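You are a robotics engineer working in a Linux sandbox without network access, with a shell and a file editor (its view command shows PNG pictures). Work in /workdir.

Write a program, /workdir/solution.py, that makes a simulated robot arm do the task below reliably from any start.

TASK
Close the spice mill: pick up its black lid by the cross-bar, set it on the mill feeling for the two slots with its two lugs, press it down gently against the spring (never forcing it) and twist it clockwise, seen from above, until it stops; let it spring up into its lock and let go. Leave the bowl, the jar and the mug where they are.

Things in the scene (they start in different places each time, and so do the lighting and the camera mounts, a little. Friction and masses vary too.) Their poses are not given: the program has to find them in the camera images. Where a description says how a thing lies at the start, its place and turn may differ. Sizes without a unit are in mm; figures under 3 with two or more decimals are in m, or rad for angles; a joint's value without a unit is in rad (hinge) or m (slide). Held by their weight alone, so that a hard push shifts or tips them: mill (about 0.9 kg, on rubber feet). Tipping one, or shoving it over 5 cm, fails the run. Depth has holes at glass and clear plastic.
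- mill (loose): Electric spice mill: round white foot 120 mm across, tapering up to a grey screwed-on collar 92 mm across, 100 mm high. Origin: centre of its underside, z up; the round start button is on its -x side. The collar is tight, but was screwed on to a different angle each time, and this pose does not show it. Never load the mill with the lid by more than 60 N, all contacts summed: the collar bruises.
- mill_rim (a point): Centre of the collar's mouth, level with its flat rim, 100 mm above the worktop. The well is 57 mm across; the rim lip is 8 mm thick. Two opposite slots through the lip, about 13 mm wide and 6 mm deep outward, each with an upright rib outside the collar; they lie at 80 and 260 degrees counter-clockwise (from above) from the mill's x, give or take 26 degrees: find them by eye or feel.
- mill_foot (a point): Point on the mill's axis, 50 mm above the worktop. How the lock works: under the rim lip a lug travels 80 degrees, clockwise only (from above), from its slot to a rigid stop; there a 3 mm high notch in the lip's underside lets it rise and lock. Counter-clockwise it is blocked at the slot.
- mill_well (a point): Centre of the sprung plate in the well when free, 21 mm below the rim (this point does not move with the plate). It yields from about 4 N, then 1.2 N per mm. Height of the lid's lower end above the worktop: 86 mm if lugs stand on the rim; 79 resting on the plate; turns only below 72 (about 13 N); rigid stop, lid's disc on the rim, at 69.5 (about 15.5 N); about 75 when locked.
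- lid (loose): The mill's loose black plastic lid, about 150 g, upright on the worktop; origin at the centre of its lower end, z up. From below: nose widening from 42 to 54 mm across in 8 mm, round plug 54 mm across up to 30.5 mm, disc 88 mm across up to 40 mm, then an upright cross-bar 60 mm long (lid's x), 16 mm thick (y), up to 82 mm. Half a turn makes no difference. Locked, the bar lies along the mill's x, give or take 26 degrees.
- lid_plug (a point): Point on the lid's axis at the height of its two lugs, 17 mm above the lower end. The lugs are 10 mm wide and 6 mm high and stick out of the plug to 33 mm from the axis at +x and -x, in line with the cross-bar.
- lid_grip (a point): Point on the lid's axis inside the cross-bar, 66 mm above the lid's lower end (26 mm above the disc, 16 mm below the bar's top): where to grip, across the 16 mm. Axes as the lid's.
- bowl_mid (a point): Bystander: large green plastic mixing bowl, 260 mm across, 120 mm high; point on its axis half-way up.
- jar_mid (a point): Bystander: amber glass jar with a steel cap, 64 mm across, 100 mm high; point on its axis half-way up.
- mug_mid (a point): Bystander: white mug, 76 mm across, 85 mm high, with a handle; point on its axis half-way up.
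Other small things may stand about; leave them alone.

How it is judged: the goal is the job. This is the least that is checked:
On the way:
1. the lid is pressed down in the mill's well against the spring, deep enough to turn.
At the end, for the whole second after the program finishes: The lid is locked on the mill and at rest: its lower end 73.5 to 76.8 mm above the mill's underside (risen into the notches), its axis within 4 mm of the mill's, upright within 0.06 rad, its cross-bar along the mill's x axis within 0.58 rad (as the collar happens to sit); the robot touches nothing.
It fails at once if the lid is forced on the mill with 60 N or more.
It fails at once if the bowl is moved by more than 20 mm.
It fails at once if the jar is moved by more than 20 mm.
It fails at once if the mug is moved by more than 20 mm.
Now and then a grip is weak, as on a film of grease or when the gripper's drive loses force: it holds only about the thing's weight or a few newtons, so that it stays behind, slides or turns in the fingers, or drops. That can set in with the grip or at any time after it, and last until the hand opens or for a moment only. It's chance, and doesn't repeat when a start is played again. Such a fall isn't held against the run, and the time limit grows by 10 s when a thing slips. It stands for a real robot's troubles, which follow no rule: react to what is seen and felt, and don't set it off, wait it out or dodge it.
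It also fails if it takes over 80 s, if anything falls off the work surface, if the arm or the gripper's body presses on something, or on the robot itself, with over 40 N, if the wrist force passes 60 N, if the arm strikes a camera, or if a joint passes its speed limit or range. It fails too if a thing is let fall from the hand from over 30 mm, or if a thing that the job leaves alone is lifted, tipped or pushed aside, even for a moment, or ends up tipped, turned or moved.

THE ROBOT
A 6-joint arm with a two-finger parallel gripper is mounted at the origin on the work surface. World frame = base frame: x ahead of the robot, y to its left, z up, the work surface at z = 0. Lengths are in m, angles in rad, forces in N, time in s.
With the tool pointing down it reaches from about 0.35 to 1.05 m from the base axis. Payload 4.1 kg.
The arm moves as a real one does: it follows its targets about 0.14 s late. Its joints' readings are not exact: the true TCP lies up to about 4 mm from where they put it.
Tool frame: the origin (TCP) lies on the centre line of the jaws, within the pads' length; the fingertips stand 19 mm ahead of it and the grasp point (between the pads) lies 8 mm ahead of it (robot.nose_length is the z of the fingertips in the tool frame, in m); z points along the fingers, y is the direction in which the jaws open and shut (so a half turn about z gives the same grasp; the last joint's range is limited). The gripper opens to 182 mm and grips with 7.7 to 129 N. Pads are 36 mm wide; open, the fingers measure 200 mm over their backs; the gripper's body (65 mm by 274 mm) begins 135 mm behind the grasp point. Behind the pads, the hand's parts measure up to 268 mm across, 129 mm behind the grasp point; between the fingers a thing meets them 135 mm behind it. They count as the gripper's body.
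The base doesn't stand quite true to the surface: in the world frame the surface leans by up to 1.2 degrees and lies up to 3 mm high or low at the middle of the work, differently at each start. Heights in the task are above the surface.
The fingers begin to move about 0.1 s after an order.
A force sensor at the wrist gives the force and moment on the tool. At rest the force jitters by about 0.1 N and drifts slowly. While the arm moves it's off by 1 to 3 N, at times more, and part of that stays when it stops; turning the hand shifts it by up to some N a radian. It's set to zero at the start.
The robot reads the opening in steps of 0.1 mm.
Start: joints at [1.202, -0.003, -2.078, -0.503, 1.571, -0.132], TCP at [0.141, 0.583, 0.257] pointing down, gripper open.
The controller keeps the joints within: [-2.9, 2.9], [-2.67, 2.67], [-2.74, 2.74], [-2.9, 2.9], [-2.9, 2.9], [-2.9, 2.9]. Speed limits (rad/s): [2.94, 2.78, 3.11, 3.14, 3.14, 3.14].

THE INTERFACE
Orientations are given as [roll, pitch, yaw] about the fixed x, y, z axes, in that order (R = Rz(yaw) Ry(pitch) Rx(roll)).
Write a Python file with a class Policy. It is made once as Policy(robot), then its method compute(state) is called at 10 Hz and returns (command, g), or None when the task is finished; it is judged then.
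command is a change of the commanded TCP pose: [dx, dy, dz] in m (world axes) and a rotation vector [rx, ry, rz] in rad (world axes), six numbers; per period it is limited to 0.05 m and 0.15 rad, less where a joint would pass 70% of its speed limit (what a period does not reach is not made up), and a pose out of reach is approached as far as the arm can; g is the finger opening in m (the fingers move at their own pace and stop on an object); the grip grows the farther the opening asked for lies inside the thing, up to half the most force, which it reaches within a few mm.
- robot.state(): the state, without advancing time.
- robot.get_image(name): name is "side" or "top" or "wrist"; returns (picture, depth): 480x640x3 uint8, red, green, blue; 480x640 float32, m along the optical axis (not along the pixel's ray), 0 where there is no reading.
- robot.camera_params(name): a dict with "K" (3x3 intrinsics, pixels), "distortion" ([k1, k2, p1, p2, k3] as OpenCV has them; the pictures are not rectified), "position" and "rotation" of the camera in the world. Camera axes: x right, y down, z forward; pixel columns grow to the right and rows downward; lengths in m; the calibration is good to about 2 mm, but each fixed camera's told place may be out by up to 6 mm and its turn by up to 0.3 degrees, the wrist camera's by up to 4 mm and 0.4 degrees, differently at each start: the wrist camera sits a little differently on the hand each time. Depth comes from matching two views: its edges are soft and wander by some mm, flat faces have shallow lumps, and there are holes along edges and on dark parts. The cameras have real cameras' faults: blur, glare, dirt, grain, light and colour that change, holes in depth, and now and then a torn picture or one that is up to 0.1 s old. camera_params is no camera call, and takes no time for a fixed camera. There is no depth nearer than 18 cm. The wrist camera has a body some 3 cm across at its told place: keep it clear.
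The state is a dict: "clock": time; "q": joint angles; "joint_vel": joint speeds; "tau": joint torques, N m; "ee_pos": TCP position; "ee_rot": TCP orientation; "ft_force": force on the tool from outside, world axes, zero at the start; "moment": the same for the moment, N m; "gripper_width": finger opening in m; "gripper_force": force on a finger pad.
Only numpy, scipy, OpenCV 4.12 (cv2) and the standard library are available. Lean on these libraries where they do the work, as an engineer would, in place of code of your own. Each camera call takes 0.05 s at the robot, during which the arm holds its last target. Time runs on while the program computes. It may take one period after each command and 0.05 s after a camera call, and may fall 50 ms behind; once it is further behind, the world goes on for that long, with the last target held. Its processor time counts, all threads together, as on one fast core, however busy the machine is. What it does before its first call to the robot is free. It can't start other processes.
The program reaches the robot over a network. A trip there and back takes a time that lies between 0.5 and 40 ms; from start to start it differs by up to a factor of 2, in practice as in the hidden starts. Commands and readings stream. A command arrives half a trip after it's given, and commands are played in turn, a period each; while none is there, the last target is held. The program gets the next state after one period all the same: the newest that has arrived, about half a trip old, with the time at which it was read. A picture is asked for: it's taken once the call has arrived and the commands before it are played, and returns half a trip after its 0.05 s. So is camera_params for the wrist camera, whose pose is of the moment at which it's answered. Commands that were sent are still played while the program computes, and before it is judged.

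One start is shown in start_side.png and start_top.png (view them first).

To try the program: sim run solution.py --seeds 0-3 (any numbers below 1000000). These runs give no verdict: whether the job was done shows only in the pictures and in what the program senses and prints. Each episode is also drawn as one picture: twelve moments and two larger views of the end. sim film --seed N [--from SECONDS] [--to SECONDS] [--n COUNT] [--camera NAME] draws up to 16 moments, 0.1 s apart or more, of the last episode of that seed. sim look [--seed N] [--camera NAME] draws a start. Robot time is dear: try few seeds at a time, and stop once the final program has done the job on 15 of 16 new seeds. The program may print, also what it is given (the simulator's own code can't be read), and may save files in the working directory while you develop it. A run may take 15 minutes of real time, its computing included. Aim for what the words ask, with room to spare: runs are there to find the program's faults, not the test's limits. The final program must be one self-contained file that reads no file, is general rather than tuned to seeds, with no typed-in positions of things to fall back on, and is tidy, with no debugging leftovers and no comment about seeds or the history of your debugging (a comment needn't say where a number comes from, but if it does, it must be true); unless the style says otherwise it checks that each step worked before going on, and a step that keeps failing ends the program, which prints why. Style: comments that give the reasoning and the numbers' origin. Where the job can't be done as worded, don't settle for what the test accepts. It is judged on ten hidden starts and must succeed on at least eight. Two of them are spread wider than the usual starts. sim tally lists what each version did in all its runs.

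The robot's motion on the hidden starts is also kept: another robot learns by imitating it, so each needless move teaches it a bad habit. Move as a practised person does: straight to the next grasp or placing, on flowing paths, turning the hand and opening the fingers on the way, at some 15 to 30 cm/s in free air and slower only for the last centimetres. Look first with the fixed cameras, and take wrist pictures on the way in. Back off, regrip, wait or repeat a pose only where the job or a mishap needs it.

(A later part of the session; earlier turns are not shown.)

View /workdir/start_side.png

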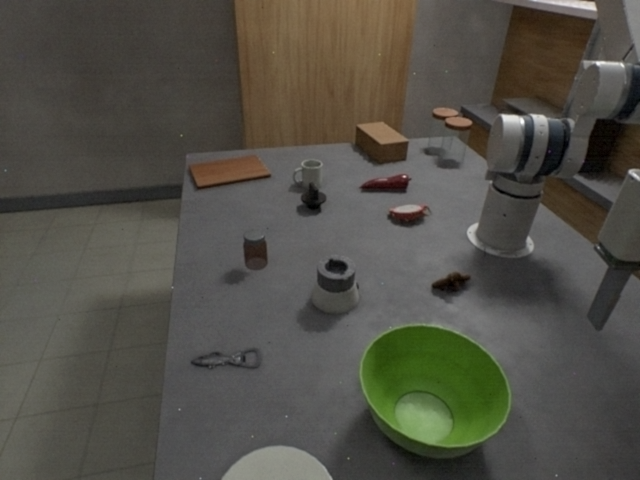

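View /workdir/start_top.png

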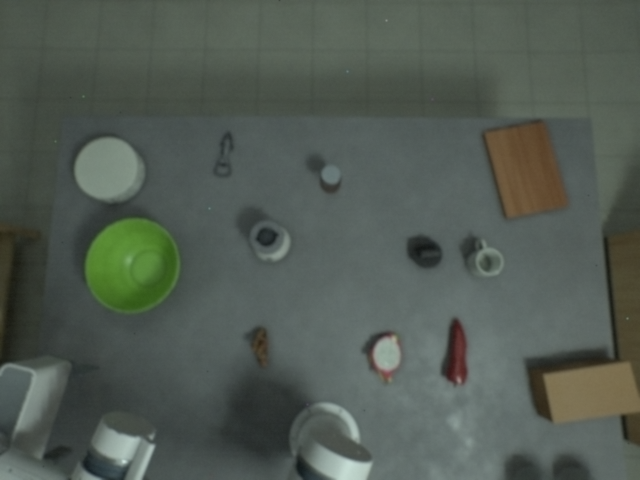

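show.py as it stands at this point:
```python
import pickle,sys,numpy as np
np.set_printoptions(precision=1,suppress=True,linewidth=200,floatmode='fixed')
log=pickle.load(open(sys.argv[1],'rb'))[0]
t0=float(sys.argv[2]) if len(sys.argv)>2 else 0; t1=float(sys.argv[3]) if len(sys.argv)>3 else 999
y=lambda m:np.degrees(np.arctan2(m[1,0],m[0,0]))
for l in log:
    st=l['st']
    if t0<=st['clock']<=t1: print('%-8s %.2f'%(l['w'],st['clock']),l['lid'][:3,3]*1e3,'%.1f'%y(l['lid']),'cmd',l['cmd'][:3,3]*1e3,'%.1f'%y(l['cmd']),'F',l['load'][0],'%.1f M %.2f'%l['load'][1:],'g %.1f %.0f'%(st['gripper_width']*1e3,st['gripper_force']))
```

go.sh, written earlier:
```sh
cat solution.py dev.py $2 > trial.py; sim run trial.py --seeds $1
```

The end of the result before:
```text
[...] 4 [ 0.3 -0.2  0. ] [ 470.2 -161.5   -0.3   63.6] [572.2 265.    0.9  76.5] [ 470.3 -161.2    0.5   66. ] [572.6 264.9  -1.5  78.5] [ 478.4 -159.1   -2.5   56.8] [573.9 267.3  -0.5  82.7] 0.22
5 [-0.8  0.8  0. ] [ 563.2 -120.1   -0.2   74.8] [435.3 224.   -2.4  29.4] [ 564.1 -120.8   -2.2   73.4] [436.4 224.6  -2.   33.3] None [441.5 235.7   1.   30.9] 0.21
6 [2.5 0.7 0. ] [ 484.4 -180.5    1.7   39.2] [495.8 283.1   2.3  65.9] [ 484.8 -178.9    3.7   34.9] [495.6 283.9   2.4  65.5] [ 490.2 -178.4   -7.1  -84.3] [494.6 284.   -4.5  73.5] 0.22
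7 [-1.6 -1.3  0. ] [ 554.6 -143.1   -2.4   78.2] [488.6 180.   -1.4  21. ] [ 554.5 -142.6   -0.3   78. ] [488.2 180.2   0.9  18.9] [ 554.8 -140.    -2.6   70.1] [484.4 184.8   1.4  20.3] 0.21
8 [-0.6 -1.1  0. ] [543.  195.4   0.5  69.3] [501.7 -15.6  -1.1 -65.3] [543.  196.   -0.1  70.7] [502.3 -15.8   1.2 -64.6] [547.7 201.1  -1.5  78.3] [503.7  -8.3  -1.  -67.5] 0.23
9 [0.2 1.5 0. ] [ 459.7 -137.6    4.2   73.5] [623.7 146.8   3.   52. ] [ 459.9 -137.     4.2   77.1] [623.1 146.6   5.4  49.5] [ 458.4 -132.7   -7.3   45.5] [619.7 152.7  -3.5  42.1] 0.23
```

```bash
cd /workdir; bash go.sh 0-0 | tee o.txt; python3 show.py $(grep -o 'ex/r.*pkl' o.txt) 3
```

```text
seed 0: ran (17.38 s, 0.52 s of it while the program computed)
  peaks (forces smoothed over 0.04 s; joint_speed as a share of its limit): {'wrist_N': 26.12, 'joint_speed': 0.42}
  printed:
    The lid is locked.
    ex/r5920.pkl
seed 0 drawn, picture: /workdir/pics/film_12_0.png
1 run
grasp    3.08 [-50.1  74.1 120.5] 60.8 cmd [-43.8   3.1 114.6] 64.1 F [-0.1 -0.1] 0.6 M -0.01 g 50.0 0
grasp    3.17 [-49.8  44.3 117.4] 62.3 cmd [-43.4 -24.5 111.7] 65.5 F [-0.1 -0.1] -0.7 M -0.02 g 50.0 0
grasp    3.27 [-49.4  15.5 114.5] 63.7 cmd [-43.0 -50.6 109.0] 66.8 F [-0.1 -0.1] 0.6 M -0.00 g 50.0 0
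grasp    3.38 [-49.0 -12.3 111.6] 65.1 cmd [-42.7 -75.1 106.5] 68.1 F [-0.0 -0.1] -0.5 M -0.02 g 50.0 0
grasp    3.48 [-48.7 -38.7 109.0] 66.4 cmd [-42.4 -97.9 104.1] 69.2 F [-0.1 -0.2] -0.7 M 0.00 g 50.0 0
grasp    3.58 [-48.3 -63.6 106.4] 67.7 cmd [ -42.1 -118.7  102.0] 70.3 F [-0.1 -0.2] -0.4 M -0.01 g 50.0 0
grasp    3.67 [-48.0 -86.8 104.1] 68.8 cmd [ -41.8 -137.3  100.0] 71.2 F [-0.2 -0.2] -0.2 M -0.00 g 50.0 0
grasp    3.77 [ -47.7 -108.2  102.0] 69.9 cmd [ -41.6 -153.6   98.3] 72.0 F [-0.1 -0.2] 0.3 M -0.00 g 50.0 0
grasp    3.88 [ -47.1 -127.8  100.3] 70.9 cmd [ -41.4 -167.3   96.9] 72.7 F [-0.1 -0.2] 0.1 M -0.00 g 50.0 0
grasp    3.98 [ -46.3 -145.3   99.1] 71.7 cmd [ -41.2 -178.3   93.6] 73.3 F [-0.1 -0.3] -0.3 M 0.01 g 50.0 0
grasp    4.08 [ -44.9 -160.6   98.1] 72.4 cmd [ -41.1 -186.4   86.8] 73.7 F [-0.2 -0.2] 0.7 M -0.01 g 50.0 0
grasp    4.17 [ -43.1 -173.4   95.6] 73.0 cmd [ -41.0 -191.4   77.4] 73.9 F [ 0.1 -0.2] 1.0 M 0.01 g 50.0 0
grasp    4.28 [ -42.6 -182.3   89.1] 73.5 cmd [ -41.0 -193.1   66.3] 74.0 F [-0.1 -0.2] 0.7 M -0.01 g 50.0 0
grasp    4.38 [ -36.1 -187.0   77.9] 73.8 cmd [ -36.0 -191.6   52.0] 74.3 F [-0.0 -0.4] 0.4 M -0.02 g 50.0 0
grasp    4.53 [ -34.7 -191.5   65.4] 74.0 cmd [ -37.4 -192.0   39.9] 74.9 F [-0.3 -0.2] -0.6 M 0.00 g 50.0 0
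grasp    4.62 [ -31.6 -195.4   60.1] 74.3 cmd [ -39.0 -192.5   28.4] 75.6 F [ 0.1 -0.1] 1.4 M 0.00 g 50.0 0
grasp    4.72 [ -33.1 -195.2   48.2] 74.8 cmd [ -40.4 -193.0   18.0] 76.2 F [-0.1 -0.2] 0.2 M -0.01 g 50.0 0
grasp    4.83 [ -36.7 -193.4   33.8] 75.5 cmd [ -41.0 -193.1    9.3] 76.5 F [-0.3 -0.2] -1.1 M -0.01 g 50.0 0
grasp    4.92 [ -39.3 -192.7   21.7] 76.0 cmd [ -41.0 -193.1    3.4] 76.5 F [-0.3 -0.1] -0.3 M -0.00 g 50.0 0
grasp    5.03 [ -40.4 -192.7   12.4] 76.3 cmd [ -41.0 -193.1    1.2] 76.5 F [-0.2 -0.2] -0.6 M 0.01 g 50.0 0
grasp    5.12 [ -40.8 -192.7    5.7] 76.4 cmd [ -41.0 -193.1    1.2] 76.5 F [-0.2 -0.2] -1.1 M -0.00 g 50.0 0
grasp    5.22 [ -40.9 -192.6    2.4] 76.5 cmd [ -41.0 -193.1    1.2] 76.5 F [-0.2 -0.2] -0.4 M -0.00 g 34.5 0
carry    5.33 [ -40.6 -192.9    2.0] 76.5 cmd [ -41.0 -193.1    6.9] 76.5 F [-0.0  0.0] 0.0 M 0.00 g 15.7 64
carry    5.42 [ -40.6 -192.9    2.1] 76.5 cmd [ -41.0 -193.1   21.7] 76.5 F [-0.2 -0.5] 0.8 M 0.00 g 15.7 64
carry    5.53 [ -41.2 -192.1    3.4] 76.5 cmd [ -41.0 -193.1   42.6] 76.5 F [ 0.1 -0.6] -0.4 M 0.01 g 15.7 64
carry    5.62 [ -44.5 -188.2   11.4] 76.5 cmd [ -41.0 -193.1   66.6] 76.5 F [-0.2 -0.5] -1.1 M 0.01 g 15.7 64
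carry    5.72 [ -45.6 -186.5   28.9] 76.5 cmd [ -40.7 -191.4   90.6] 75.8 F [-0.3 -0.5] 0.4 M 0.01 g 15.7 64
carry    5.83 [ -44.6 -187.2   52.4] 76.5 cmd [ -39.6 -186.5  111.5] 73.9 F [-0.0 -0.5] 0.8 M 0.04 g 15.7 64
carry    5.92 [ -43.9 -187.5   76.9] 76.0 cmd [ -38.0 -178.8  126.3] 70.8 F [ 0.1 -0.5] 2.4 M 0.00 g 15.7 64
carry    6.03 [ -44.4 -186.6   99.2] 74.1 cmd [ -35.8 -168.8  132.0] 66.8 F [-0.1 -0.5] 2.4 M 0.01 g 15.7 64
carry    6.12 [ -45.1 -183.7  116.4] 71.1 cmd [ -33.3 -156.7  132.0] 62.1 F [-0.0 -1.1] 2.3 M -0.00 g 15.7 64
carry    6.22 [ -42.5 -177.1  127.2] 67.3 cmd [ -30.4 -143.1  132.0] 56.7 F [-0.4 -0.7] 1.1 M 0.01 g 15.7 64
carry    6.33 [ -37.0 -169.4  134.1] 62.8 cmd [ -27.2 -128.2  132.0] 50.8 F [ 0.3 -0.6] 3.2 M 0.02 g 15.7 64
carry    6.42 [ -34.4 -156.0  134.0] 57.6 cmd [ -23.9 -112.6  132.0] 44.6 F [-0.1 -0.5] 0.2 M 0.02 g 15.7 64
carry    6.53 [ -32.3 -140.5  132.6] 51.9 cmd [-20.5 -96.6 132.0] 38.3 F [-0.1 -0.5] 0.3 M 0.02 g 15.7 64
carry    6.62 [ -29.7 -124.4  131.8] 45.9 cmd [-17.1 -80.5 132.0] 31.9 F [-0.0 -0.5] 0.8 M -0.00 g 15.7 64
carry    6.72 [ -26.9 -107.9  131.3] 39.6 cmd [-13.8 -64.9 132.0] 25.7 F [ 0.0 -0.4] 1.2 M 0.00 g 15.7 64
carry    6.83 [-23.5 -91.9 131.2] 33.3 cmd [-10.6 -50.1 132.0] 19.8 F [ 0.1 -0.4] 0.8 M -0.03 g 15.7 64
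carry    6.92 [-19.9 -76.3 131.3] 27.2 cmd [ -7.7 -36.4 132.0] 14.4 F [ 0.0 -0.4] 1.5 M 0.01 g 15.7 64
carry    7.03 [-16.5 -61.3 131.3] 21.2 cmd [ -5.2 -24.4 132.0] 9.7 F [ 0.0 -0.5] 0.7 M -0.00 g 15.7 64
carry    7.12 [-13.3 -47.3 131.3] 15.8 cmd [ -3.0 -14.3 132.0] 5.7 F [ 0.0 -0.3] 1.8 M -0.00 g 15.7 64
carry    7.22 [-10.5 -34.8 131.3] 10.9 cmd [ -1.4  -6.6 132.0] 2.6 F [ 0.1 -0.4] 0.5 M 0.01 g 15.7 64
carry    7.33 [ -8.1 -24.1 131.4] 6.7 cmd [ -0.4  -1.7 130.9] 0.7 F [-0.0 -0.3] 0.5 M -0.00 g 15.7 64
carry    7.42 [ -6.1 -15.7 131.3] 3.5 cmd [  0.0  -0.0 128.1] -0.0 F [ 0.0 -0.3] 0.7 M -0.00 g 15.7 64
carry    7.53 [ -4.6 -10.0 130.7] 1.3 cmd [  0.0  -0.0 123.9] -0.0 F [ 0.1 -0.2] 1.0 M -0.00 g 15.7 64
carry    7.62 [ -4.6  -5.6 128.0] -1.5 cmd [ -1.0   1.1 117.6] -1.4 F [ 0.1 -0.5] -0.1 M 0.01 g 15.7 64
carry    7.83 [ -1.6  -1.3 125.1] -1.7 cmd [ -0.6   0.7 113.1] -0.8 F [ 0.0 -0.5] 1.2 M 0.00 g 15.7 64
carry    7.93 [ -0.4  -0.4 121.4] -1.6 cmd [ -0.2   0.2 108.8] -0.3 F [ 0.2 -0.4] 1.2 M -0.00 g 15.7 64
carry    8.03 [ -0.2   0.3 115.9] -1.2 cmd [ -0.0   0.0 104.9] -0.0 F [ 0.1 -0.4] 0.4 M -0.02 g 15.7 64
carry    8.13 [ -0.1   0.5 110.6] -0.6 cmd [ -0.0  -0.0 102.1] -0.0 F [ 0.1 -0.5] 0.4 M -0.00 g 15.7 64
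seat     8.23 [  0.2   0.4 106.4] -0.2 cmd [-0.0  0.0 98.5] -0.0 F [-0.1 -0.1] 0.6 M -0.02 g 15.7 64
seat     8.33 [  0.4   0.3 103.2] -0.1 cmd [-0.0  0.0 96.0] -0.0 F [ 0.0 -0.1] 0.9 M 0.01 g 15.7 64
seat     8.43 [  0.5   0.2 100.3] -0.0 cmd [-0.0  0.0 93.5] -0.0 F [-0.0 -0.1] 0.4 M -0.01 g 15.7 64
seat     8.53 [ 0.5  0.2 97.4] -0.0 cmd [-0.0  0.0 91.3] -0.0 F [ 0.0 -0.1] -0.1 M -0.00 g 15.7 64
seat     8.63 [ 0.5  0.2 94.9] -0.0 cmd [-0.0  0.0 89.5] -0.0 F [-0.0 -0.1] -0.2 M -0.01 g 15.7 64
seat     8.73 [ 0.5  0.2 92.7] -0.0 cmd [-0.0  0.0 87.9] -0.0 F [-0.0 -0.0] 0.4 M -0.02 g 15.7 64
seat     8.83 [ 0.5  0.2 90.7] -0.0 cmd [-0.0  0.0 86.6] -0.0 F [ 0.0 -0.0] -0.0 M 0.00 g 15.7 64
seat     8.93 [ 0.5  0.2 89.1] -0.0 cmd [-0.0  0.0 85.4] -0.0 F [-0.1  0.0] 0.3 M -0.00 g 15.7 64
seat     9.03 [ 0.5  0.2 87.8] -0.0 cmd [-0.0  0.0 84.2] -0.0 F [-0.1 -0.0] 0.7 M 0.02 g 15.7 64
seat     9.13 [ 0.5  0.2 86.6] -0.0 cmd [-0.0  0.0 83.0] -0.0 F [-0.0 -0.1] 0.4 M 0.01 g 15.7 64
seat     9.23 [ 0.6  0.1 85.4] 0.0 cmd [-0.0  0.0 81.8] -0.0 F [-0.2 -0.1] 1.3 M 0.02 g 15.7 64
seat     9.33 [ 0.5  0.2 84.1] 0.0 cmd [-0.0  0.0 80.6] -0.0 F [-0.7  0.7] 0.6 M -0.02 g 15.7 64
seat     9.43 [ 0.5  0.3 82.9] 0.0 cmd [-0.0  0.0 79.4] -0.0 F [-1.0  0.9] 0.7 M -0.03 g 15.7 64
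seat     9.53 [ 0.5  0.3 81.6] 0.0 cmd [-0.0  0.0 78.0] -0.0 F [-1.1  1.1] 0.4 M -0.06 g 15.7 64
seat     9.63 [ 0.5  0.3 80.4] 0.0 cmd [-0.0  0.1 76.6] -0.0 F [-1.4  1.3] 0.9 M -0.07 g 15.7 64
seat     9.73 [ 0.6  0.3 79.2] 0.0 cmd [-0.1  0.2 75.2] -0.0 F [-2.8  1.1] 4.5 M -0.07 g 15.7 64
seat     9.83 [ 1.0  0.2 78.2] 0.0 cmd [-0.1  0.3 73.8] -0.1 F [-2.7  0.8] 6.3 M -0.07 g 15.7 64
seat     9.93 [ 1.2  0.2 77.0] 0.0 cmd [-0.2  0.4 72.4] -0.2 F [-3.1  1.1] 7.9 M -0.09 g 15.7 64
seat     10.03 [ 1.2  0.2 75.7] 0.0 cmd [-0.3  0.5 71.2] -0.2 F [-3.6  0.8] 8.8 M -0.09 g 15.7 64
seat     10.13 [ 1.2  0.2 74.5] 0.0 cmd [-0.4  0.6 70.1] -0.3 F [-3.8  0.9] 10.5 M -0.08 g 15.7 64
seat     10.23 [ 1.3  0.2 73.3] 0.0 cmd [-0.5  0.7 69.3] -0.3 F [-4.0  0.7] 11.9 M -0.07 g 15.7 64
seat     10.33 [ 1.4  0.2 72.4] 0.0 cmd [-0.7  0.8 68.6] -0.4 F [-4.2  0.5] 13.0 M -0.08 g 15.7 64
seat     10.43 [ 1.4  0.2 71.7] -0.0 cmd [-0.8  0.9 68.0] -0.4 F [-3.9  0.7] 13.8 M -0.08 g 15.7 64
seat     10.53 [ 1.4  0.2 71.1] -0.1 cmd [-0.9  1.0 67.5] -0.4 F [-3.7  0.5] 14.4 M -0.06 g 15.7 64
seat     10.63 [ 1.5  0.2 70.6] -0.1 cmd [-1.0  1.1 67.1] -0.4 F [-3.4  0.5] 15.1 M -0.04 g 15.7 64
seat     10.73 [ 1.5  0.2 70.2] -0.1 cmd [-1.1  1.2 66.7] -0.4 F [-3.1  0.2] 15.4 M -0.04 g 15.7 64
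seat     10.83 [ 1.5  0.2 69.9] -0.1 cmd [-1.1  1.3 66.3] -0.4 F [-3.1  0.2] 15.9 M -0.03 g 15.7 64
twist    10.93 [ 1.6  0.2 69.7] -0.1 cmd [-1.3  1.4 66.5] -1.9 F [-5.3 -0.2] 20.2 M -0.03 g 15.7 64
twist    11.03 [ 1.7  0.1 69.7] -0.4 cmd [-1.4  1.5 66.6] -4.9 F [-3.6  0.4] 19.5 M 0.05 g 15.7 64
twist    11.13 [ 1.8  0.1 69.7] -1.6 cmd [-1.4  1.6 66.7] -9.4 F [-1.0  0.7] 17.7 M 0.11 g 15.7 64
twist    11.23 [ 1.9  0.1 69.7] -4.2 cmd [-1.4  1.6 66.8] -15.4 F [-0.7  0.7] 19.2 M 0.11 g 15.7 64
twist    11.33 [ 2.0  0.1 69.7] -8.3 cmd [-1.4  1.6 67.0] -21.4 F [-0.6  1.0] 20.4 M 0.12 g 15.7 64
twist    11.43 [ 2.2  0.0 69.7] -13.6 cmd [-1.4  1.6 67.2] -27.4 F [0.4 1.4] 20.4 M 0.13 g 15.7 64
twist    11.53 [ 2.4  0.0 69.7] -19.4 cmd [-1.4  1.6 67.5] -33.4 F [-1.2  1.5] 24.9 M 0.18 g 15.7 64
twist    11.63 [ 2.6 -0.0 69.7] -25.3 cmd [-1.4  1.7 67.9] -39.4 F [0.3 1.7] 26.4 M 0.18 g 15.7 64
twist    11.73 [ 2.8 -0.1 69.7] -31.3 cmd [-1.3  1.7 68.4] -45.4 F [0.9 1.9] 26.6 M 0.20 g 15.7 64
twist    11.83 [ 3.0 -0.0 69.7] -37.3 cmd [-1.3  1.8 68.8] -51.4 F [0.7 1.9] 27.4 M 0.22 g 15.7 64
twist    11.93 [ 3.2 -0.1 69.7] -43.3 cmd [-1.2  1.8 69.3] -57.4 F [1.5 1.4] 27.3 M 0.19 g 15.7 64
twist    12.03 [ 3.2 -0.2 70.0] -49.3 cmd [-1.2  1.7 69.3] -63.4 F [ 0.6 -1.2] 15.8 M 0.06 g 15.7 64
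twist    12.13 [ 3.4 -0.4 70.2] -55.3 cmd [-1.2  1.7 69.3] -67.8 F [ 0.2 -1.3] 14.3 M 0.04 g 15.7 64
twist    12.23 [ 3.4 -0.5 70.3] -61.1 cmd [-1.3  1.6 69.3] -70.9 F [ 0.6 -2.6] 15.7 M 0.03 g 15.7 64
twist    12.33 [ 3.1 -0.3 70.1] -65.8 cmd [-1.3  1.6 69.3] -73.1 F [ 2.2 -0.7] 16.8 M 0.04 g 15.7 64
twist    12.43 [ 3.1 -0.3 70.1] -69.3 cmd [-1.3  1.5 69.3] -74.7 F [ 0.8 -2.1] 15.9 M 0.05 g 15.7 64
twist    12.53 [ 3.1 -0.4 70.1] -71.9 cmd [-1.4  1.5 69.3] -75.8 F [ 0.3 -2.3] 16.4 M 0.05 g 15.7 64
twist    12.63 [ 3.1 -0.4 70.1] -73.7 cmd [-1.4  1.4 69.3] -76.5 F [ 0.2 -2.3] 16.5 M 0.07 g 15.7 64
twist    12.73 [ 3.1 -0.4 70.2] -75.0 cmd [-1.5  1.4 69.4] -77.2 F [ 0.5 -2.0] 16.1 M 0.03 g 15.7 64
twist    12.83 [ 3.1 -0.5 70.2] -75.9 cmd [-1.5  1.3 69.4] -77.9 F [ 0.8 -1.9] 15.9 M 0.04 g 15.7 64
twist    12.93 [ 3.0 -0.5 70.2] -76.7 cmd [-1.5  1.3 69.4] -78.6 F [ 0.9 -1.8] 15.5 M 0.04 g 15.7 64
twist    13.03 [ 3.0 -0.5 70.2] -77.4 cmd [-1.6  1.2 69.4] -79.3 F [ 1.0 -2.0] 15.6 M 0.06 g 15.7 64
twist    13.13 [ 3.0 -0.5 70.2] -78.1 cmd [-1.6  1.2 69.4] -80.0 F [ 1.0 -2.1] 15.7 M 0.04 g 15.7 64
twist    13.23 [ 3.0 -0.5 70.2] -78.8 cmd [-1.6  1.1 69.4] -80.7 F [ 1.0 -2.3] 15.4 M 0.05 g 15.7 64
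twist    13.33 [ 3.0 -0.5 70.2] -79.5 cmd [-1.7  1.0 69.4] -81.4 F [ 0.7 -2.5] 15.6 M 0.06 g 15.7 64
twist    13.43 [ 3.0 -0.6 70.2] -80.2 cmd [-1.8  0.9 69.4] -82.1 F [-0.1 -3.0] 16.4 M 0.15 g 15.7 64
let_rise 13.53 [ 2.9 -0.6 70.2] -80.9 cmd [-1.9  0.9 70.4] -81.9 F [-1.3 -3.9] 17.1 M 0.25 g 15.7 64
let_rise 13.63 [ 2.8 -0.5 70.2] -81.4 cmd [-2.1  0.7 71.4] -81.6 F [-2.2 -5.4] 15.0 M 0.28 g 15.7 64
let_rise 13.73 [ 2.4 -0.3 70.4] -81.5 cmd [-2.3  0.5 72.4] -81.6 F [ 1.7 -5.5] 13.3 M 0.13 g 15.7 64
let_rise 13.83 [ 2.1 -0.1 71.1] -81.5 cmd [-2.3  0.3 73.4] -81.6 F [ 2.8 -4.2] 12.8 M 0.03 g 15.7 64
let_rise 13.93 [ 1.9  0.1 71.9] -81.5 cmd [-2.2  0.0 74.3] -81.6 F [ 5.8 -3.8] 11.7 M 0.01 g 15.7 64
let_rise 14.03 [ 1.6  0.3 72.6] -81.5 cmd [-2.1 -0.4 75.1] -81.6 F [ 9.3 -4.3] 10.1 M -0.05 g 15.7 64
let_rise 14.13 [ 1.1  0.7 72.9] -81.5 cmd [-1.8 -0.7 75.8] -81.6 F [ 8.7 -2.5] 10.0 M -0.07 g 15.7 64
let_rise 14.23 [ 0.6  1.1 73.0] -81.5 cmd [-1.6 -1.1 76.5] -81.6 F [ 8.9 -1.7] 10.4 M -0.08 g 15.7 64
let_rise 14.33 [ 0.2  1.4 73.0] -81.5 cmd [-1.3 -1.4 77.1] -81.6 F [ 9.2 -1.2] 10.9 M -0.09 g 15.7 64
let_rise 14.43 [-0.3  1.8 73.0] -81.5 cmd [-1.0 -1.7 77.8] -81.6 F [ 9.5 -0.7] 11.2 M -0.07 g 15.7 64
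let_rise 14.53 [-0.7  2.1 72.9] -81.5 cmd [-0.6 -2.0 78.5] -81.6 F [ 9.6 -0.3] 12.1 M -0.06 g 15.7 64
let_rise 14.63 [-0.8  2.1 73.2] -81.5 cmd [-0.4 -2.2 79.1] -81.6 F [ 7.8 -1.2] 9.2 M 0.01 g 15.7 64
let_rise 14.73 [-0.7  2.1 73.5] -81.4 cmd [-0.2 -2.5 79.7] -81.6 F [ 6.4 -1.6] 9.0 M 0.00 g 15.7 64
let_rise 14.83 [-0.7  2.1 73.9] -81.4 cmd [-0.1 -2.7 80.2] -81.6 F [ 5.4 -1.7] 8.8 M -0.00 g 15.7 64
let_rise 14.93 [-0.7  2.1 74.2] -81.4 cmd [ 0.0 -2.9 80.7] -81.6 F [ 4.8 -1.9] 8.4 M -0.01 g 15.7 64
let_rise 15.03 [-0.7  2.1 74.5] -81.4 cmd [ 0.2 -3.1 81.2] -81.6 F [ 6.0 -1.7] 5.2 M -0.02 g 15.7 64
leave    15.13 [-1.3  2.5 74.5] -81.4 cmd [ 0.2 -3.1 81.2] -81.6 F [ 4.8 -0.7] -0.2 M -0.02 g 15.7 64
leave    15.23 [-1.5  2.6 75.5] -81.4 cmd [ 0.2 -3.1 81.2] -81.6 F [ 3.0 -2.8] -3.6 M -0.04 g 15.7 64
leave    15.33 [ 0.3  1.5 78.4] -81.4 cmd [ 0.2 -3.1 85.1] -81.6 F [ 0.1 -0.3] 1.5 M -0.05 g 31.2 0
leave    15.48 [ 1.6  0.6 81.1] -81.4 cmd [ 0.2 -3.1 95.1] -81.6 F [ 0.0 -0.3] 1.7 M -0.04 g 49.1 0
leave    15.58 [ 1.2  1.0 83.9] -81.4 cmd [  0.2  -3.1 108.7] -81.6 F [ 0.1 -0.4] 0.7 M -0.03 g 49.8 0
leave    15.68 [ 0.9  0.7 91.9] -81.4 cmd [  0.2  -3.1 123.6] -81.6 F [-0.0 -0.3] 0.6 M -0.03 g 50.0 0
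leave    15.78 [  1.2  -0.7 105.2] -81.5 cmd [  0.2  -3.1 137.3] -81.6 F [-0.0 -0.4] 1.4 M -0.01 g 50.0 0
leave    15.88 [  1.7  -1.3 120.2] -81.5 cmd [  0.2  -3.1 147.3] -81.6 F [ 0.1 -0.3] 1.7 M -0.01 g 50.0 0
leave    15.98 [  2.2  -1.7 134.6] -81.5 cmd [  0.2  -3.1 151.2] -81.6 F [ 0.0 -0.4] 2.4 M -0.04 g 50.0 0
end      16.08 [  2.7  -2.1 146.1] -81.5 cmd [  0.2  -3.1 151.2] -81.6 F [ 0.0 -0.3] 2.8 M -0.05 g 50.0 0
```

View /workdir/pics/film_12_0.png

```bash
cd /workdir; python3 show.py ex/r5920.pkl 0 1.6; python3 -c "
import pickle,numpy as np
np.set_printoptions(precision=2,suppress=True,linewidth=200)
log=pickle.load(open('ex/r5920.pkl','rb'))[0]
for l in log:
  s=l['st']
  if s['clock']>9: print(l['w'],round(s['clock'],2),(s['q']-log[85]['st']['q'])[:5]*1e3,s['tau'],s['ft_force'],s['moment'])
"
```

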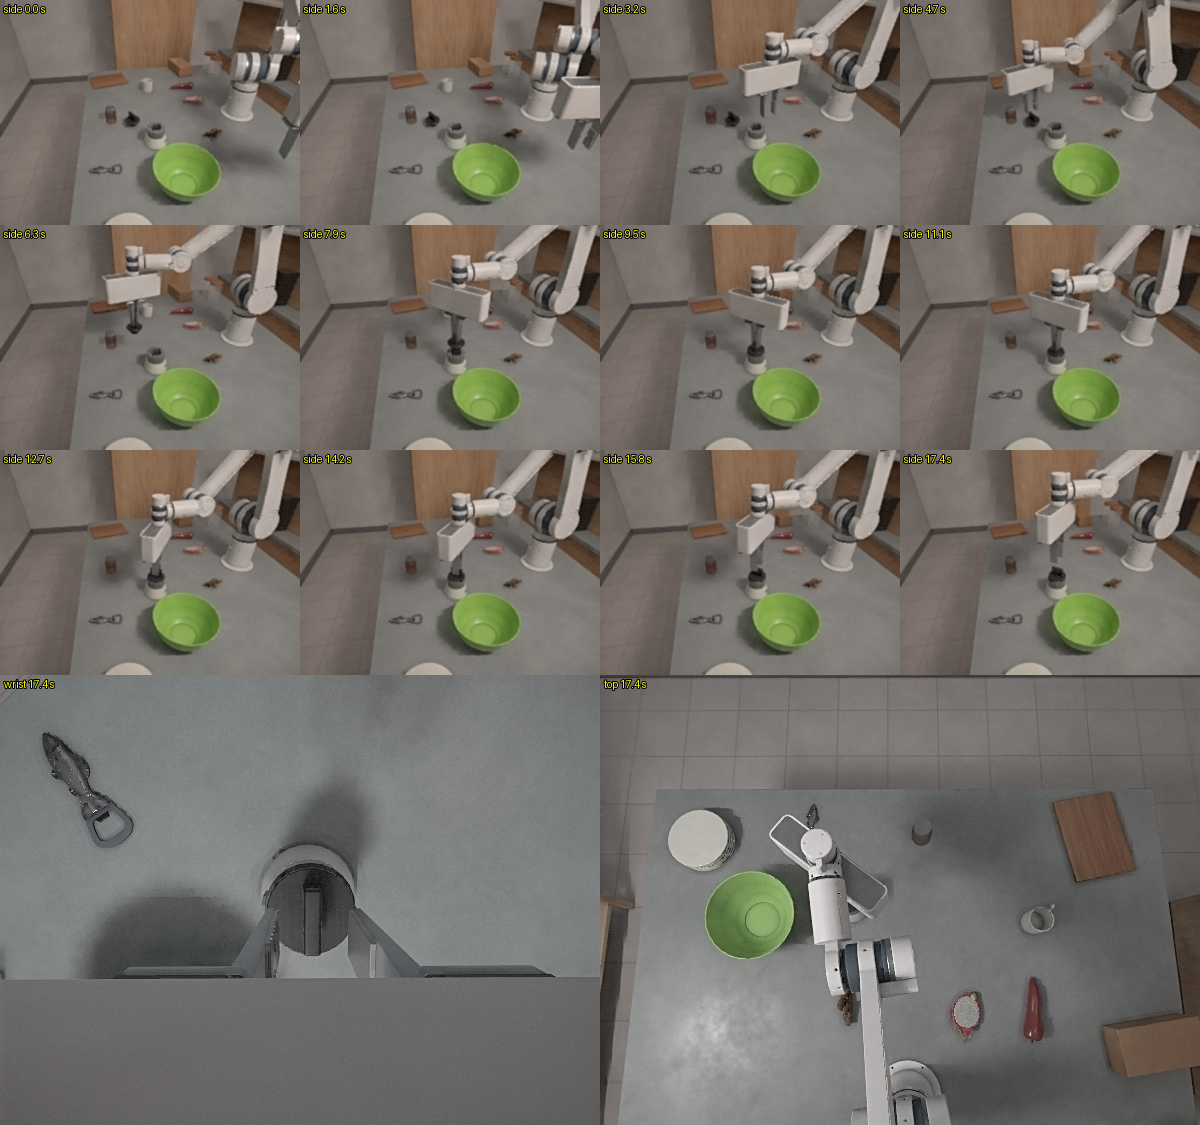

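```text
grasp    0.00 [-52.5 600.4 176.4] 34.0 cmd [-52.5 598.6 176.2] 34.1 F [ 0.0 -0.0] 0.0 M 0.00 g 182.1 0
grasp    0.78 [-52.5 600.4 176.4] 34.0 cmd [-52.4 593.6 175.7] 34.3 F [-0.0 -0.0] -0.1 M -0.00 g 182.1 0
grasp    0.88 [-52.4 600.4 176.8] 34.1 cmd [-52.3 585.5 174.8] 34.7 F [0.1 0.0] -0.5 M -0.02 g 166.7 0
grasp    0.97 [-52.1 598.2 178.0] 34.6 cmd [-52.1 574.5 173.7] 35.3 F [-0.3  0.4] 0.4 M -0.01 g 142.9 0
grasp    1.07 [-52.8 590.0 176.5] 34.9 cmd [-51.9 560.8 172.3] 36.0 F [-0.1  0.2] -0.1 M -0.00 g 118.0 0
grasp    1.18 [-52.5 578.7 174.9] 35.4 cmd [-51.7 544.5 170.6] 36.8 F [-0.2  0.2] -0.1 M -0.00 g 93.1 0
grasp    1.27 [-52.0 565.0 173.4] 35.9 cmd [-51.4 525.9 168.7] 37.7 F [-0.1  0.1] 0.1 M 0.00 g 68.1 0
grasp    1.38 [-51.6 549.3 171.9] 36.7 cmd [-51.1 505.1 166.5] 38.8 F [-0.1  0.1] -1.1 M -0.01 g 52.5 0
grasp    1.48 [-51.2 531.5 170.2] 37.6 cmd [-50.7 482.3 164.2] 39.9 F [-0.2  0.1] 0.0 M -0.00 g 50.3 0
grasp    1.57 [-50.9 511.5 168.1] 38.6 cmd [-50.4 457.8 161.6] 41.2 F [-0.1  0.1] -0.1 M -0.01 g 50.0 0
seat 9.03 [-0.14 -6.76  3.44 10.21 -0.06] [ 29.53  -9.81   7.21 -12.76   2.08  -1.18] [ 0.89 -1.03 -1.33] [-0.06 -0.02  0.01]
seat 9.13 [-0.11 -4.48  2.28  6.66 -0.06] [ 29.48  -9.46   7.04 -12.72   2.04  -1.13] [ 1.   -0.68 -1.6 ] [-0.07 -0.03  0.  ]
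seat 9.23 [-0.09 -2.26  1.17  3.19 -0.07] [ 29.48  -9.1    6.76 -12.62   2.12  -1.17] [ 0.8  -0.58 -0.76] [-0.08  0.02  0.01]
seat 9.33 [0. 0. 0. 0. 0.] [ 29.01  -9.31   7.12 -12.91   2.01  -1.15] [ 0.71  0.27 -1.39] [ 0.17  0.18 -0.03]
seat 9.43 [ 0.07  2.32 -1.2  -3.37  0.02] [ 28.93  -9.47   7.23 -12.99   2.1   -1.13] [ 0.17  0.41 -1.28] [ 0.21  0.25 -0.04]
seat 9.53 [ 0.1   4.61 -2.31 -6.76  0.03] [ 28.8   -9.52   7.13 -12.92   2.07  -1.06] [ 0.42  0.43 -1.57] [ 0.28  0.3  -0.06]
seat 9.63 [  0.15   6.92  -3.42 -10.23   0.05] [ 28.67  -8.97   7.   -13.06   2.01  -1.06] [ 0.03  0.62 -1.11] [ 0.34  0.39 -0.07]
seat 9.73 [  0.2    9.39  -4.62 -14.1    0.06] [ 28.54  -8.89   6.77 -12.81   2.06  -0.98] [-1.61  0.21  2.52] [ 0.29  0.8  -0.07]
seat 9.83 [  0.27  11.78  -5.62 -18.42   0.53] [ 28.54  -6.72   5.14 -12.35   1.71  -0.76] [-1.41  0.16  4.35] [ 0.18  0.77 -0.07]
seat 9.93 [  0.31  14.23  -6.85 -22.57   0.74] [ 28.44  -5.98   4.49 -12.07   1.62  -0.46] [-2.2   0.39  5.88] [ 0.29  0.89 -0.09]
seat 10.03 [  0.36  16.71  -8.25 -26.72   0.72] [ 28.66  -5.57   4.13 -11.85   1.65  -0.12] [-2.58  0.42  6.83] [ 0.18  1.04 -0.09]
seat 10.13 [  0.43  19.11  -9.6  -30.87   0.72] [ 28.59  -5.15   3.56 -11.52   1.55   0.4 ] [-2.28  0.5   8.47] [ 0.21  1.1  -0.07]
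seat 10.23 [  0.51  21.3  -10.87 -34.79   0.72] [ 28.63  -5.01   3.12 -11.34   1.6    0.9 ] [-3.05  0.13  9.9 ] [ 0.16  1.15 -0.07]
seat 10.33 [  0.57  23.13 -12.04 -38.19   0.7 ] [ 28.65  -4.61   2.6  -11.02   1.69   1.27] [-2.79 -0.26 10.99] [ 0.1   1.21 -0.07]
seat 10.43 [  0.63  24.55 -13.06 -41.1    0.71] [ 28.73  -4.17   2.11 -10.76   1.62   1.07] [-2.63 -0.03 11.78] [ 0.17  1.13 -0.07]
seat 10.53 [  0.68  25.63 -13.94 -43.5    0.7 ] [ 28.75  -3.68   1.67 -10.59   1.61   1.11] [-2.55 -0.05 12.38] [ 0.1   1.07 -0.05]
seat 10.63 [  0.72  26.49 -14.71 -45.55   0.69] [ 28.82  -3.22   1.25 -10.39   1.63   1.18] [-2.15 -0.4  13.1 ] [ 0.09  0.98 -0.04]
seat 10.73 [  0.75  27.18 -15.4  -47.25   0.67] [ 28.93  -2.96   1.   -10.27   1.62   1.17] [-2.06 -0.46 13.39] [ 0.02  0.9  -0.03]
seat 10.83 [  0.77  27.74 -15.99 -48.72   0.66] [ 29.05  -2.55   0.61 -10.     1.56   1.13] [-2.01 -0.54 13.94] [ 0.01  0.88 -0.02]
twist 10.93 [  0.8   28.21 -16.51 -50.16   0.67] [29.05 -1.22  0.07 -9.74  1.61  1.08] [-4.49 -1.   18.16] [-0.11  1.56 -0.02]
twist 11.03 [  0.87  28.39 -16.9  -51.42   0.69] [28.72 -1.6  -0.69 -9.33  1.57  1.42] [-2.8  -0.46 17.48] [0.07 1.04 0.05]
twist 11.13 [  0.91  28.4  -17.21 -52.17   0.68] [28.9  -6.19 -1.37 -8.82  1.61  1.61] [-0.47 -0.46 15.68] [0.15 0.25 0.1 ]
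twist 11.23 [  0.94  28.38 -17.41 -52.53   0.69] [28.87 -9.84 -2.26 -8.37  1.56  1.78] [-0.42  0.34 17.24] [0.16 0.18 0.11]
twist 11.33 [  0.98  28.37 -17.56 -52.8    0.7 ] [ 28.82 -13.23  -3.01  -8.     1.5    1.88] [-0.62 -0.08 18.39] [0.26 0.14 0.12]
twist 11.43 [  1.07  28.36 -17.66 -53.06   0.73] [ 28.53 -17.35  -3.79  -7.44   1.43   1.82] [ 1.08  0.01 18.38] [ 0.37 -0.15  0.11]
twist 11.53 [  1.21  28.33 -17.73 -53.11   0.76] [ 28.24 -21.69  -4.51  -7.08   1.41   1.83] [-1.05  0.1  22.89] [0.4  0.33 0.18]
twist 11.63 [  1.42  28.32 -17.72 -53.15   0.75] [ 28.   -27.25  -5.27  -6.47   1.38   1.86] [ 0.4  -0.07 24.42] [ 0.47 -0.13  0.17]
twist 11.73 [  1.59  28.32 -17.71 -53.17   0.77] [ 28.3  -34.09  -5.56  -5.34   1.28   1.85] [ 1.73 -0.2  24.62] [ 0.51 -0.3   0.18]
twist 11.83 [  1.9   28.3  -17.7  -53.18   0.77] [ 27.79 -41.15  -5.5   -4.24   1.24   1.89] [ 0.43  0.1  25.36] [ 0.52 -0.25  0.2 ]
twist 11.93 [  2.18  28.26 -17.69 -53.18   0.72] [ 28.1  -45.78  -5.21  -2.74   1.16   1.91] [ 2.68 -0.61 25.29] [ 0.37 -0.5   0.18]
twist 12.03 [  2.28  27.66 -17.83 -53.02   0.54] [ 29.75 -47.92  -4.6   -1.27   1.08   1.76] [ 1.59 -3.7  13.74] [-0.42 -0.21  0.05]
twist 12.13 [  2.36  27.27 -17.86 -52.99   0.54] [ 30.06 -50.04  -4.5   -0.07   1.03   1.71] [ 1.73 -3.72 12.29] [-0.44 -0.11  0.03]
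twist 12.23 [  2.47  26.92 -18.02 -53.     0.45] [ 30.68 -49.7   -2.5    0.38   0.97   1.49] [ 1.81 -4.92 13.6 ] [-0.84 -0.22  0.02]
twist 12.33 [  2.65  26.63 -18.82 -53.05   0.57] [ 29.7  -48.77  -1.58   0.52   0.97   1.33] [ 3.25 -2.88 14.8 ] [-0.27 -0.71  0.02]
twist 12.43 [  2.76  26.43 -18.98 -53.01   0.49] [ 30.06 -48.72  -1.27   0.69   0.87   1.33] [ 1.88 -4.37 13.85] [-0.68 -0.29  0.04]
twist 12.53 [  2.78  26.38 -19.03 -53.01   0.48] [ 30.21 -48.91  -1.27   0.76   0.92   1.3 ] [ 1.45 -4.21 14.37] [-0.75 -0.14  0.04]
twist 12.63 [  2.77  26.33 -19.06 -53.01   0.48] [ 30.01 -48.98  -1.28   0.91   0.92   1.33] [ 1.02 -4.74 14.46] [-0.73 -0.12  0.06]
twist 12.73 [  2.77  26.27 -19.1  -53.01   0.5 ] [ 29.59 -49.16  -1.27   1.02   0.85   1.31] [ 1.38 -4.86 14.  ] [-0.66 -0.19  0.02]
twist 12.83 [  2.78  26.2  -19.14 -53.01   0.51] [ 29.2  -49.13  -1.26   1.05   0.87   1.3 ] [ 1.9  -4.63 13.82] [-0.62 -0.27  0.03]
twist 12.93 [  2.78  26.15 -19.19 -53.02   0.51] [ 28.91 -49.28  -1.29   1.02   0.94   1.3 ] [ 2.01 -4.93 13.47] [-0.6  -0.3   0.03]
twist 13.03 [  2.78  26.11 -19.22 -53.01   0.5 ] [ 28.6  -49.26  -1.3    1.05   0.85   1.28] [ 2.27 -5.07 13.53] [-0.64 -0.35  0.05]
twist 13.13 [  2.78  26.09 -19.24 -53.01   0.49] [ 28.33 -49.35  -1.32   1.12   0.85   1.35] [ 2.05 -5.05 13.68] [-0.69 -0.35  0.03]
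twist 13.23 [  2.77  26.07 -19.27 -53.01   0.47] [ 27.93 -49.35  -1.28   1.1    0.83   1.35] [ 2.06 -5.24 13.31] [-0.74 -0.34  0.04]
twist 13.33 [  2.78  26.05 -19.29 -53.01   0.46] [ 27.49 -49.3   -1.24   1.12   0.88   1.4 ] [ 1.32 -5.63 13.54] [-0.81 -0.25  0.05]
twist 13.43 [  2.77  26.01 -19.36 -53.     0.44] [ 27.04 -49.17  -1.1    1.15   0.85   1.4 ] [ 0.34 -5.65 14.37] [-0.96 -0.02  0.15]
let_rise 13.53 [  2.76  25.91 -19.49 -52.99   0.38] [ 26.39 -48.88  -0.75   1.13   0.89   1.62] [-0.65 -6.3  15.01] [-1.23  0.34  0.25]
let_rise 13.63 [  2.75  25.66 -19.71 -52.93   0.29] [ 25.33 -51.99   0.79   2.16   0.86   1.44] [-1.29 -8.5  12.86] [-1.68  0.61  0.29]
let_rise 13.73 [  2.74  24.55 -19.74 -51.11   0.24] [ 23.65 -53.1    2.33   1.94   0.87   1.06] [ 2.65 -8.21 11.13] [-1.7  -0.55  0.12]
let_rise 13.83 [  2.75  22.54 -19.72 -48.86   0.32] [ 21.7  -51.19   4.54   2.12   0.85   0.08] [ 3.34 -7.21 10.72] [-1.3  -0.89  0.01]
let_rise 13.93 [  2.74  20.43 -19.69 -46.59   0.32] [ 19.99 -50.74   7.42   2.82   0.86  -0.53] [ 5.97 -6.56  9.56] [-1.18 -1.79 -0.02]
let_rise 14.03 [  2.72  18.54 -19.67 -44.45   0.24] [ 18.38 -50.58  11.12   3.53   0.89  -0.81] [ 9.37 -6.83  8.03] [-1.34 -2.84 -0.09]
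let_rise 14.13 [  2.74  17.01 -19.67 -41.75   0.37] [ 16.69 -50.11  15.66   3.46   0.88  -1.01] [ 8.91 -5.33  7.92] [-0.81 -2.65 -0.11]
let_rise 14.23 [  2.75  15.94 -19.66 -39.36   0.43] [ 15.15 -50.23  20.66   3.6    0.8   -1.08] [ 8.92 -4.76  8.31] [-0.56 -2.7  -0.12]
let_rise 14.33 [  2.75  15.17 -19.65 -37.27   0.46] [ 14.08 -50.1   25.64   3.81   0.88  -1.31] [ 9.45 -4.46  8.84] [-0.42 -2.8  -0.13]
let_rise 14.43 [  2.76  14.51 -19.64 -35.31   0.5 ] [ 13.3  -49.72  30.72   4.03   0.83  -1.39] [ 9.78 -4.26  9.08] [-0.26 -2.89 -0.12]
let_rise 14.53 [  2.76  13.89 -19.61 -33.43   0.52] [ 12.57 -49.22  35.17   4.23   0.92  -1.4 ] [ 9.87 -3.79 10.03] [-0.14 -2.91 -0.11]
let_rise 14.63 [  2.76  13.52 -18.25 -30.46   0.48] [ 12.06 -51.29  33.75   3.1    0.83  -1.2 ] [ 8.09 -4.86  7.06] [-0.41 -2.38 -0.03]
let_rise 14.73 [  2.76  13.2  -16.87 -27.85   0.47] [ 11.49 -52.11  34.84   2.61   0.81  -1.09] [ 6.89 -4.92  6.95] [-0.54 -1.95 -0.03]
let_rise 14.83 [  2.77  12.76 -15.7  -25.55   0.47] [ 10.73 -52.33  35.6    2.29   0.83  -1.22] [ 5.87 -5.08  6.68] [-0.57 -1.67 -0.03]
let_rise 14.93 [  2.76  12.28 -14.73 -23.52   0.47] [ 10.02 -52.41  36.3    2.     0.8   -1.22] [ 5.54 -5.21  6.35] [-0.61 -1.48 -0.03]
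let_rise 15.03 [  2.76  11.84 -13.92 -21.64   0.46] [  9.29 -53.75  37.26   1.65   0.89  -1.32] [ 6.4  -4.84  3.15] [-0.57 -1.84 -0.05]
leave 15.13 [  2.79  11.14 -12.66 -17.06   0.55] [  2.91 -61.24  42.73   0.54   0.55  -1.42] [ 4.12 -3.37 -2.21] [-0.27 -1.47 -0.05]
leave 15.23 [  2.77   9.33 -10.24 -10.88   0.41] [ -5.39 -62.21  45.7   -1.23   0.17  -1.1 ] [ 3.09 -5.46 -5.68] [-0.89 -0.95 -0.06]
leave 15.33 [ 2.79  6.77 -6.85 -8.89  0.62] [-13.32 -56.45  42.35  -0.7   -0.24  -1.08] [ 1.34 -3.54 -0.56] [-0.14 -0.07 -0.05]
leave 15.48 [ 2.79  3.82 -3.58 -5.5   0.63] [-25.63 -66.47  44.51  -0.41  -0.94  -1.17] [ 1.06 -3.86 -0.31] [-0.14 -0.04 -0.05]
leave 15.58 [ 2.79 -1.96 -0.3   5.48  0.62] [-34.62 -81.91  49.03  -0.16  -1.28  -1.2 ] [ 1.69 -4.43 -1.34] [-0.17 -0.06 -0.04]
leave 15.68 [  1.98 -16.78   7.9   29.19   0.63] [-32.29 -81.51  50.53  -0.06  -1.69  -1.35] [ 2.05 -3.56 -1.49] [-0.13 -0.03 -0.04]
leave 15.78 [  0.15 -39.26  21.09  62.65   0.62] [-28.99 -68.36  48.73   0.18  -1.7   -1.47] [ 2.1  -3.52 -0.66] [-0.17 -0.04 -0.02]
leave 15.88 [ -0.61 -63.86  36.8  100.77   0.62] [-29.92 -58.29  47.73   0.03  -1.73  -1.12] [ 2.22 -3.57 -0.32] [-0.13 -0.06 -0.02]
leave 15.98 [ -0.96 -86.29  52.8  137.21   0.62] [-30.29 -49.01  45.67  -0.11  -1.69  -1.28] [ 1.54 -3.74  0.3 ] [-0.16 -0.05 -0.05]
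end 16.08 [  -1.24 -103.17   66.17  165.42    0.63] [-31.03 -37.98  42.01  -0.42  -1.97  -1.35] [ 2.19 -3.81  0.75] [-0.15 -0.04 -0.05]
```

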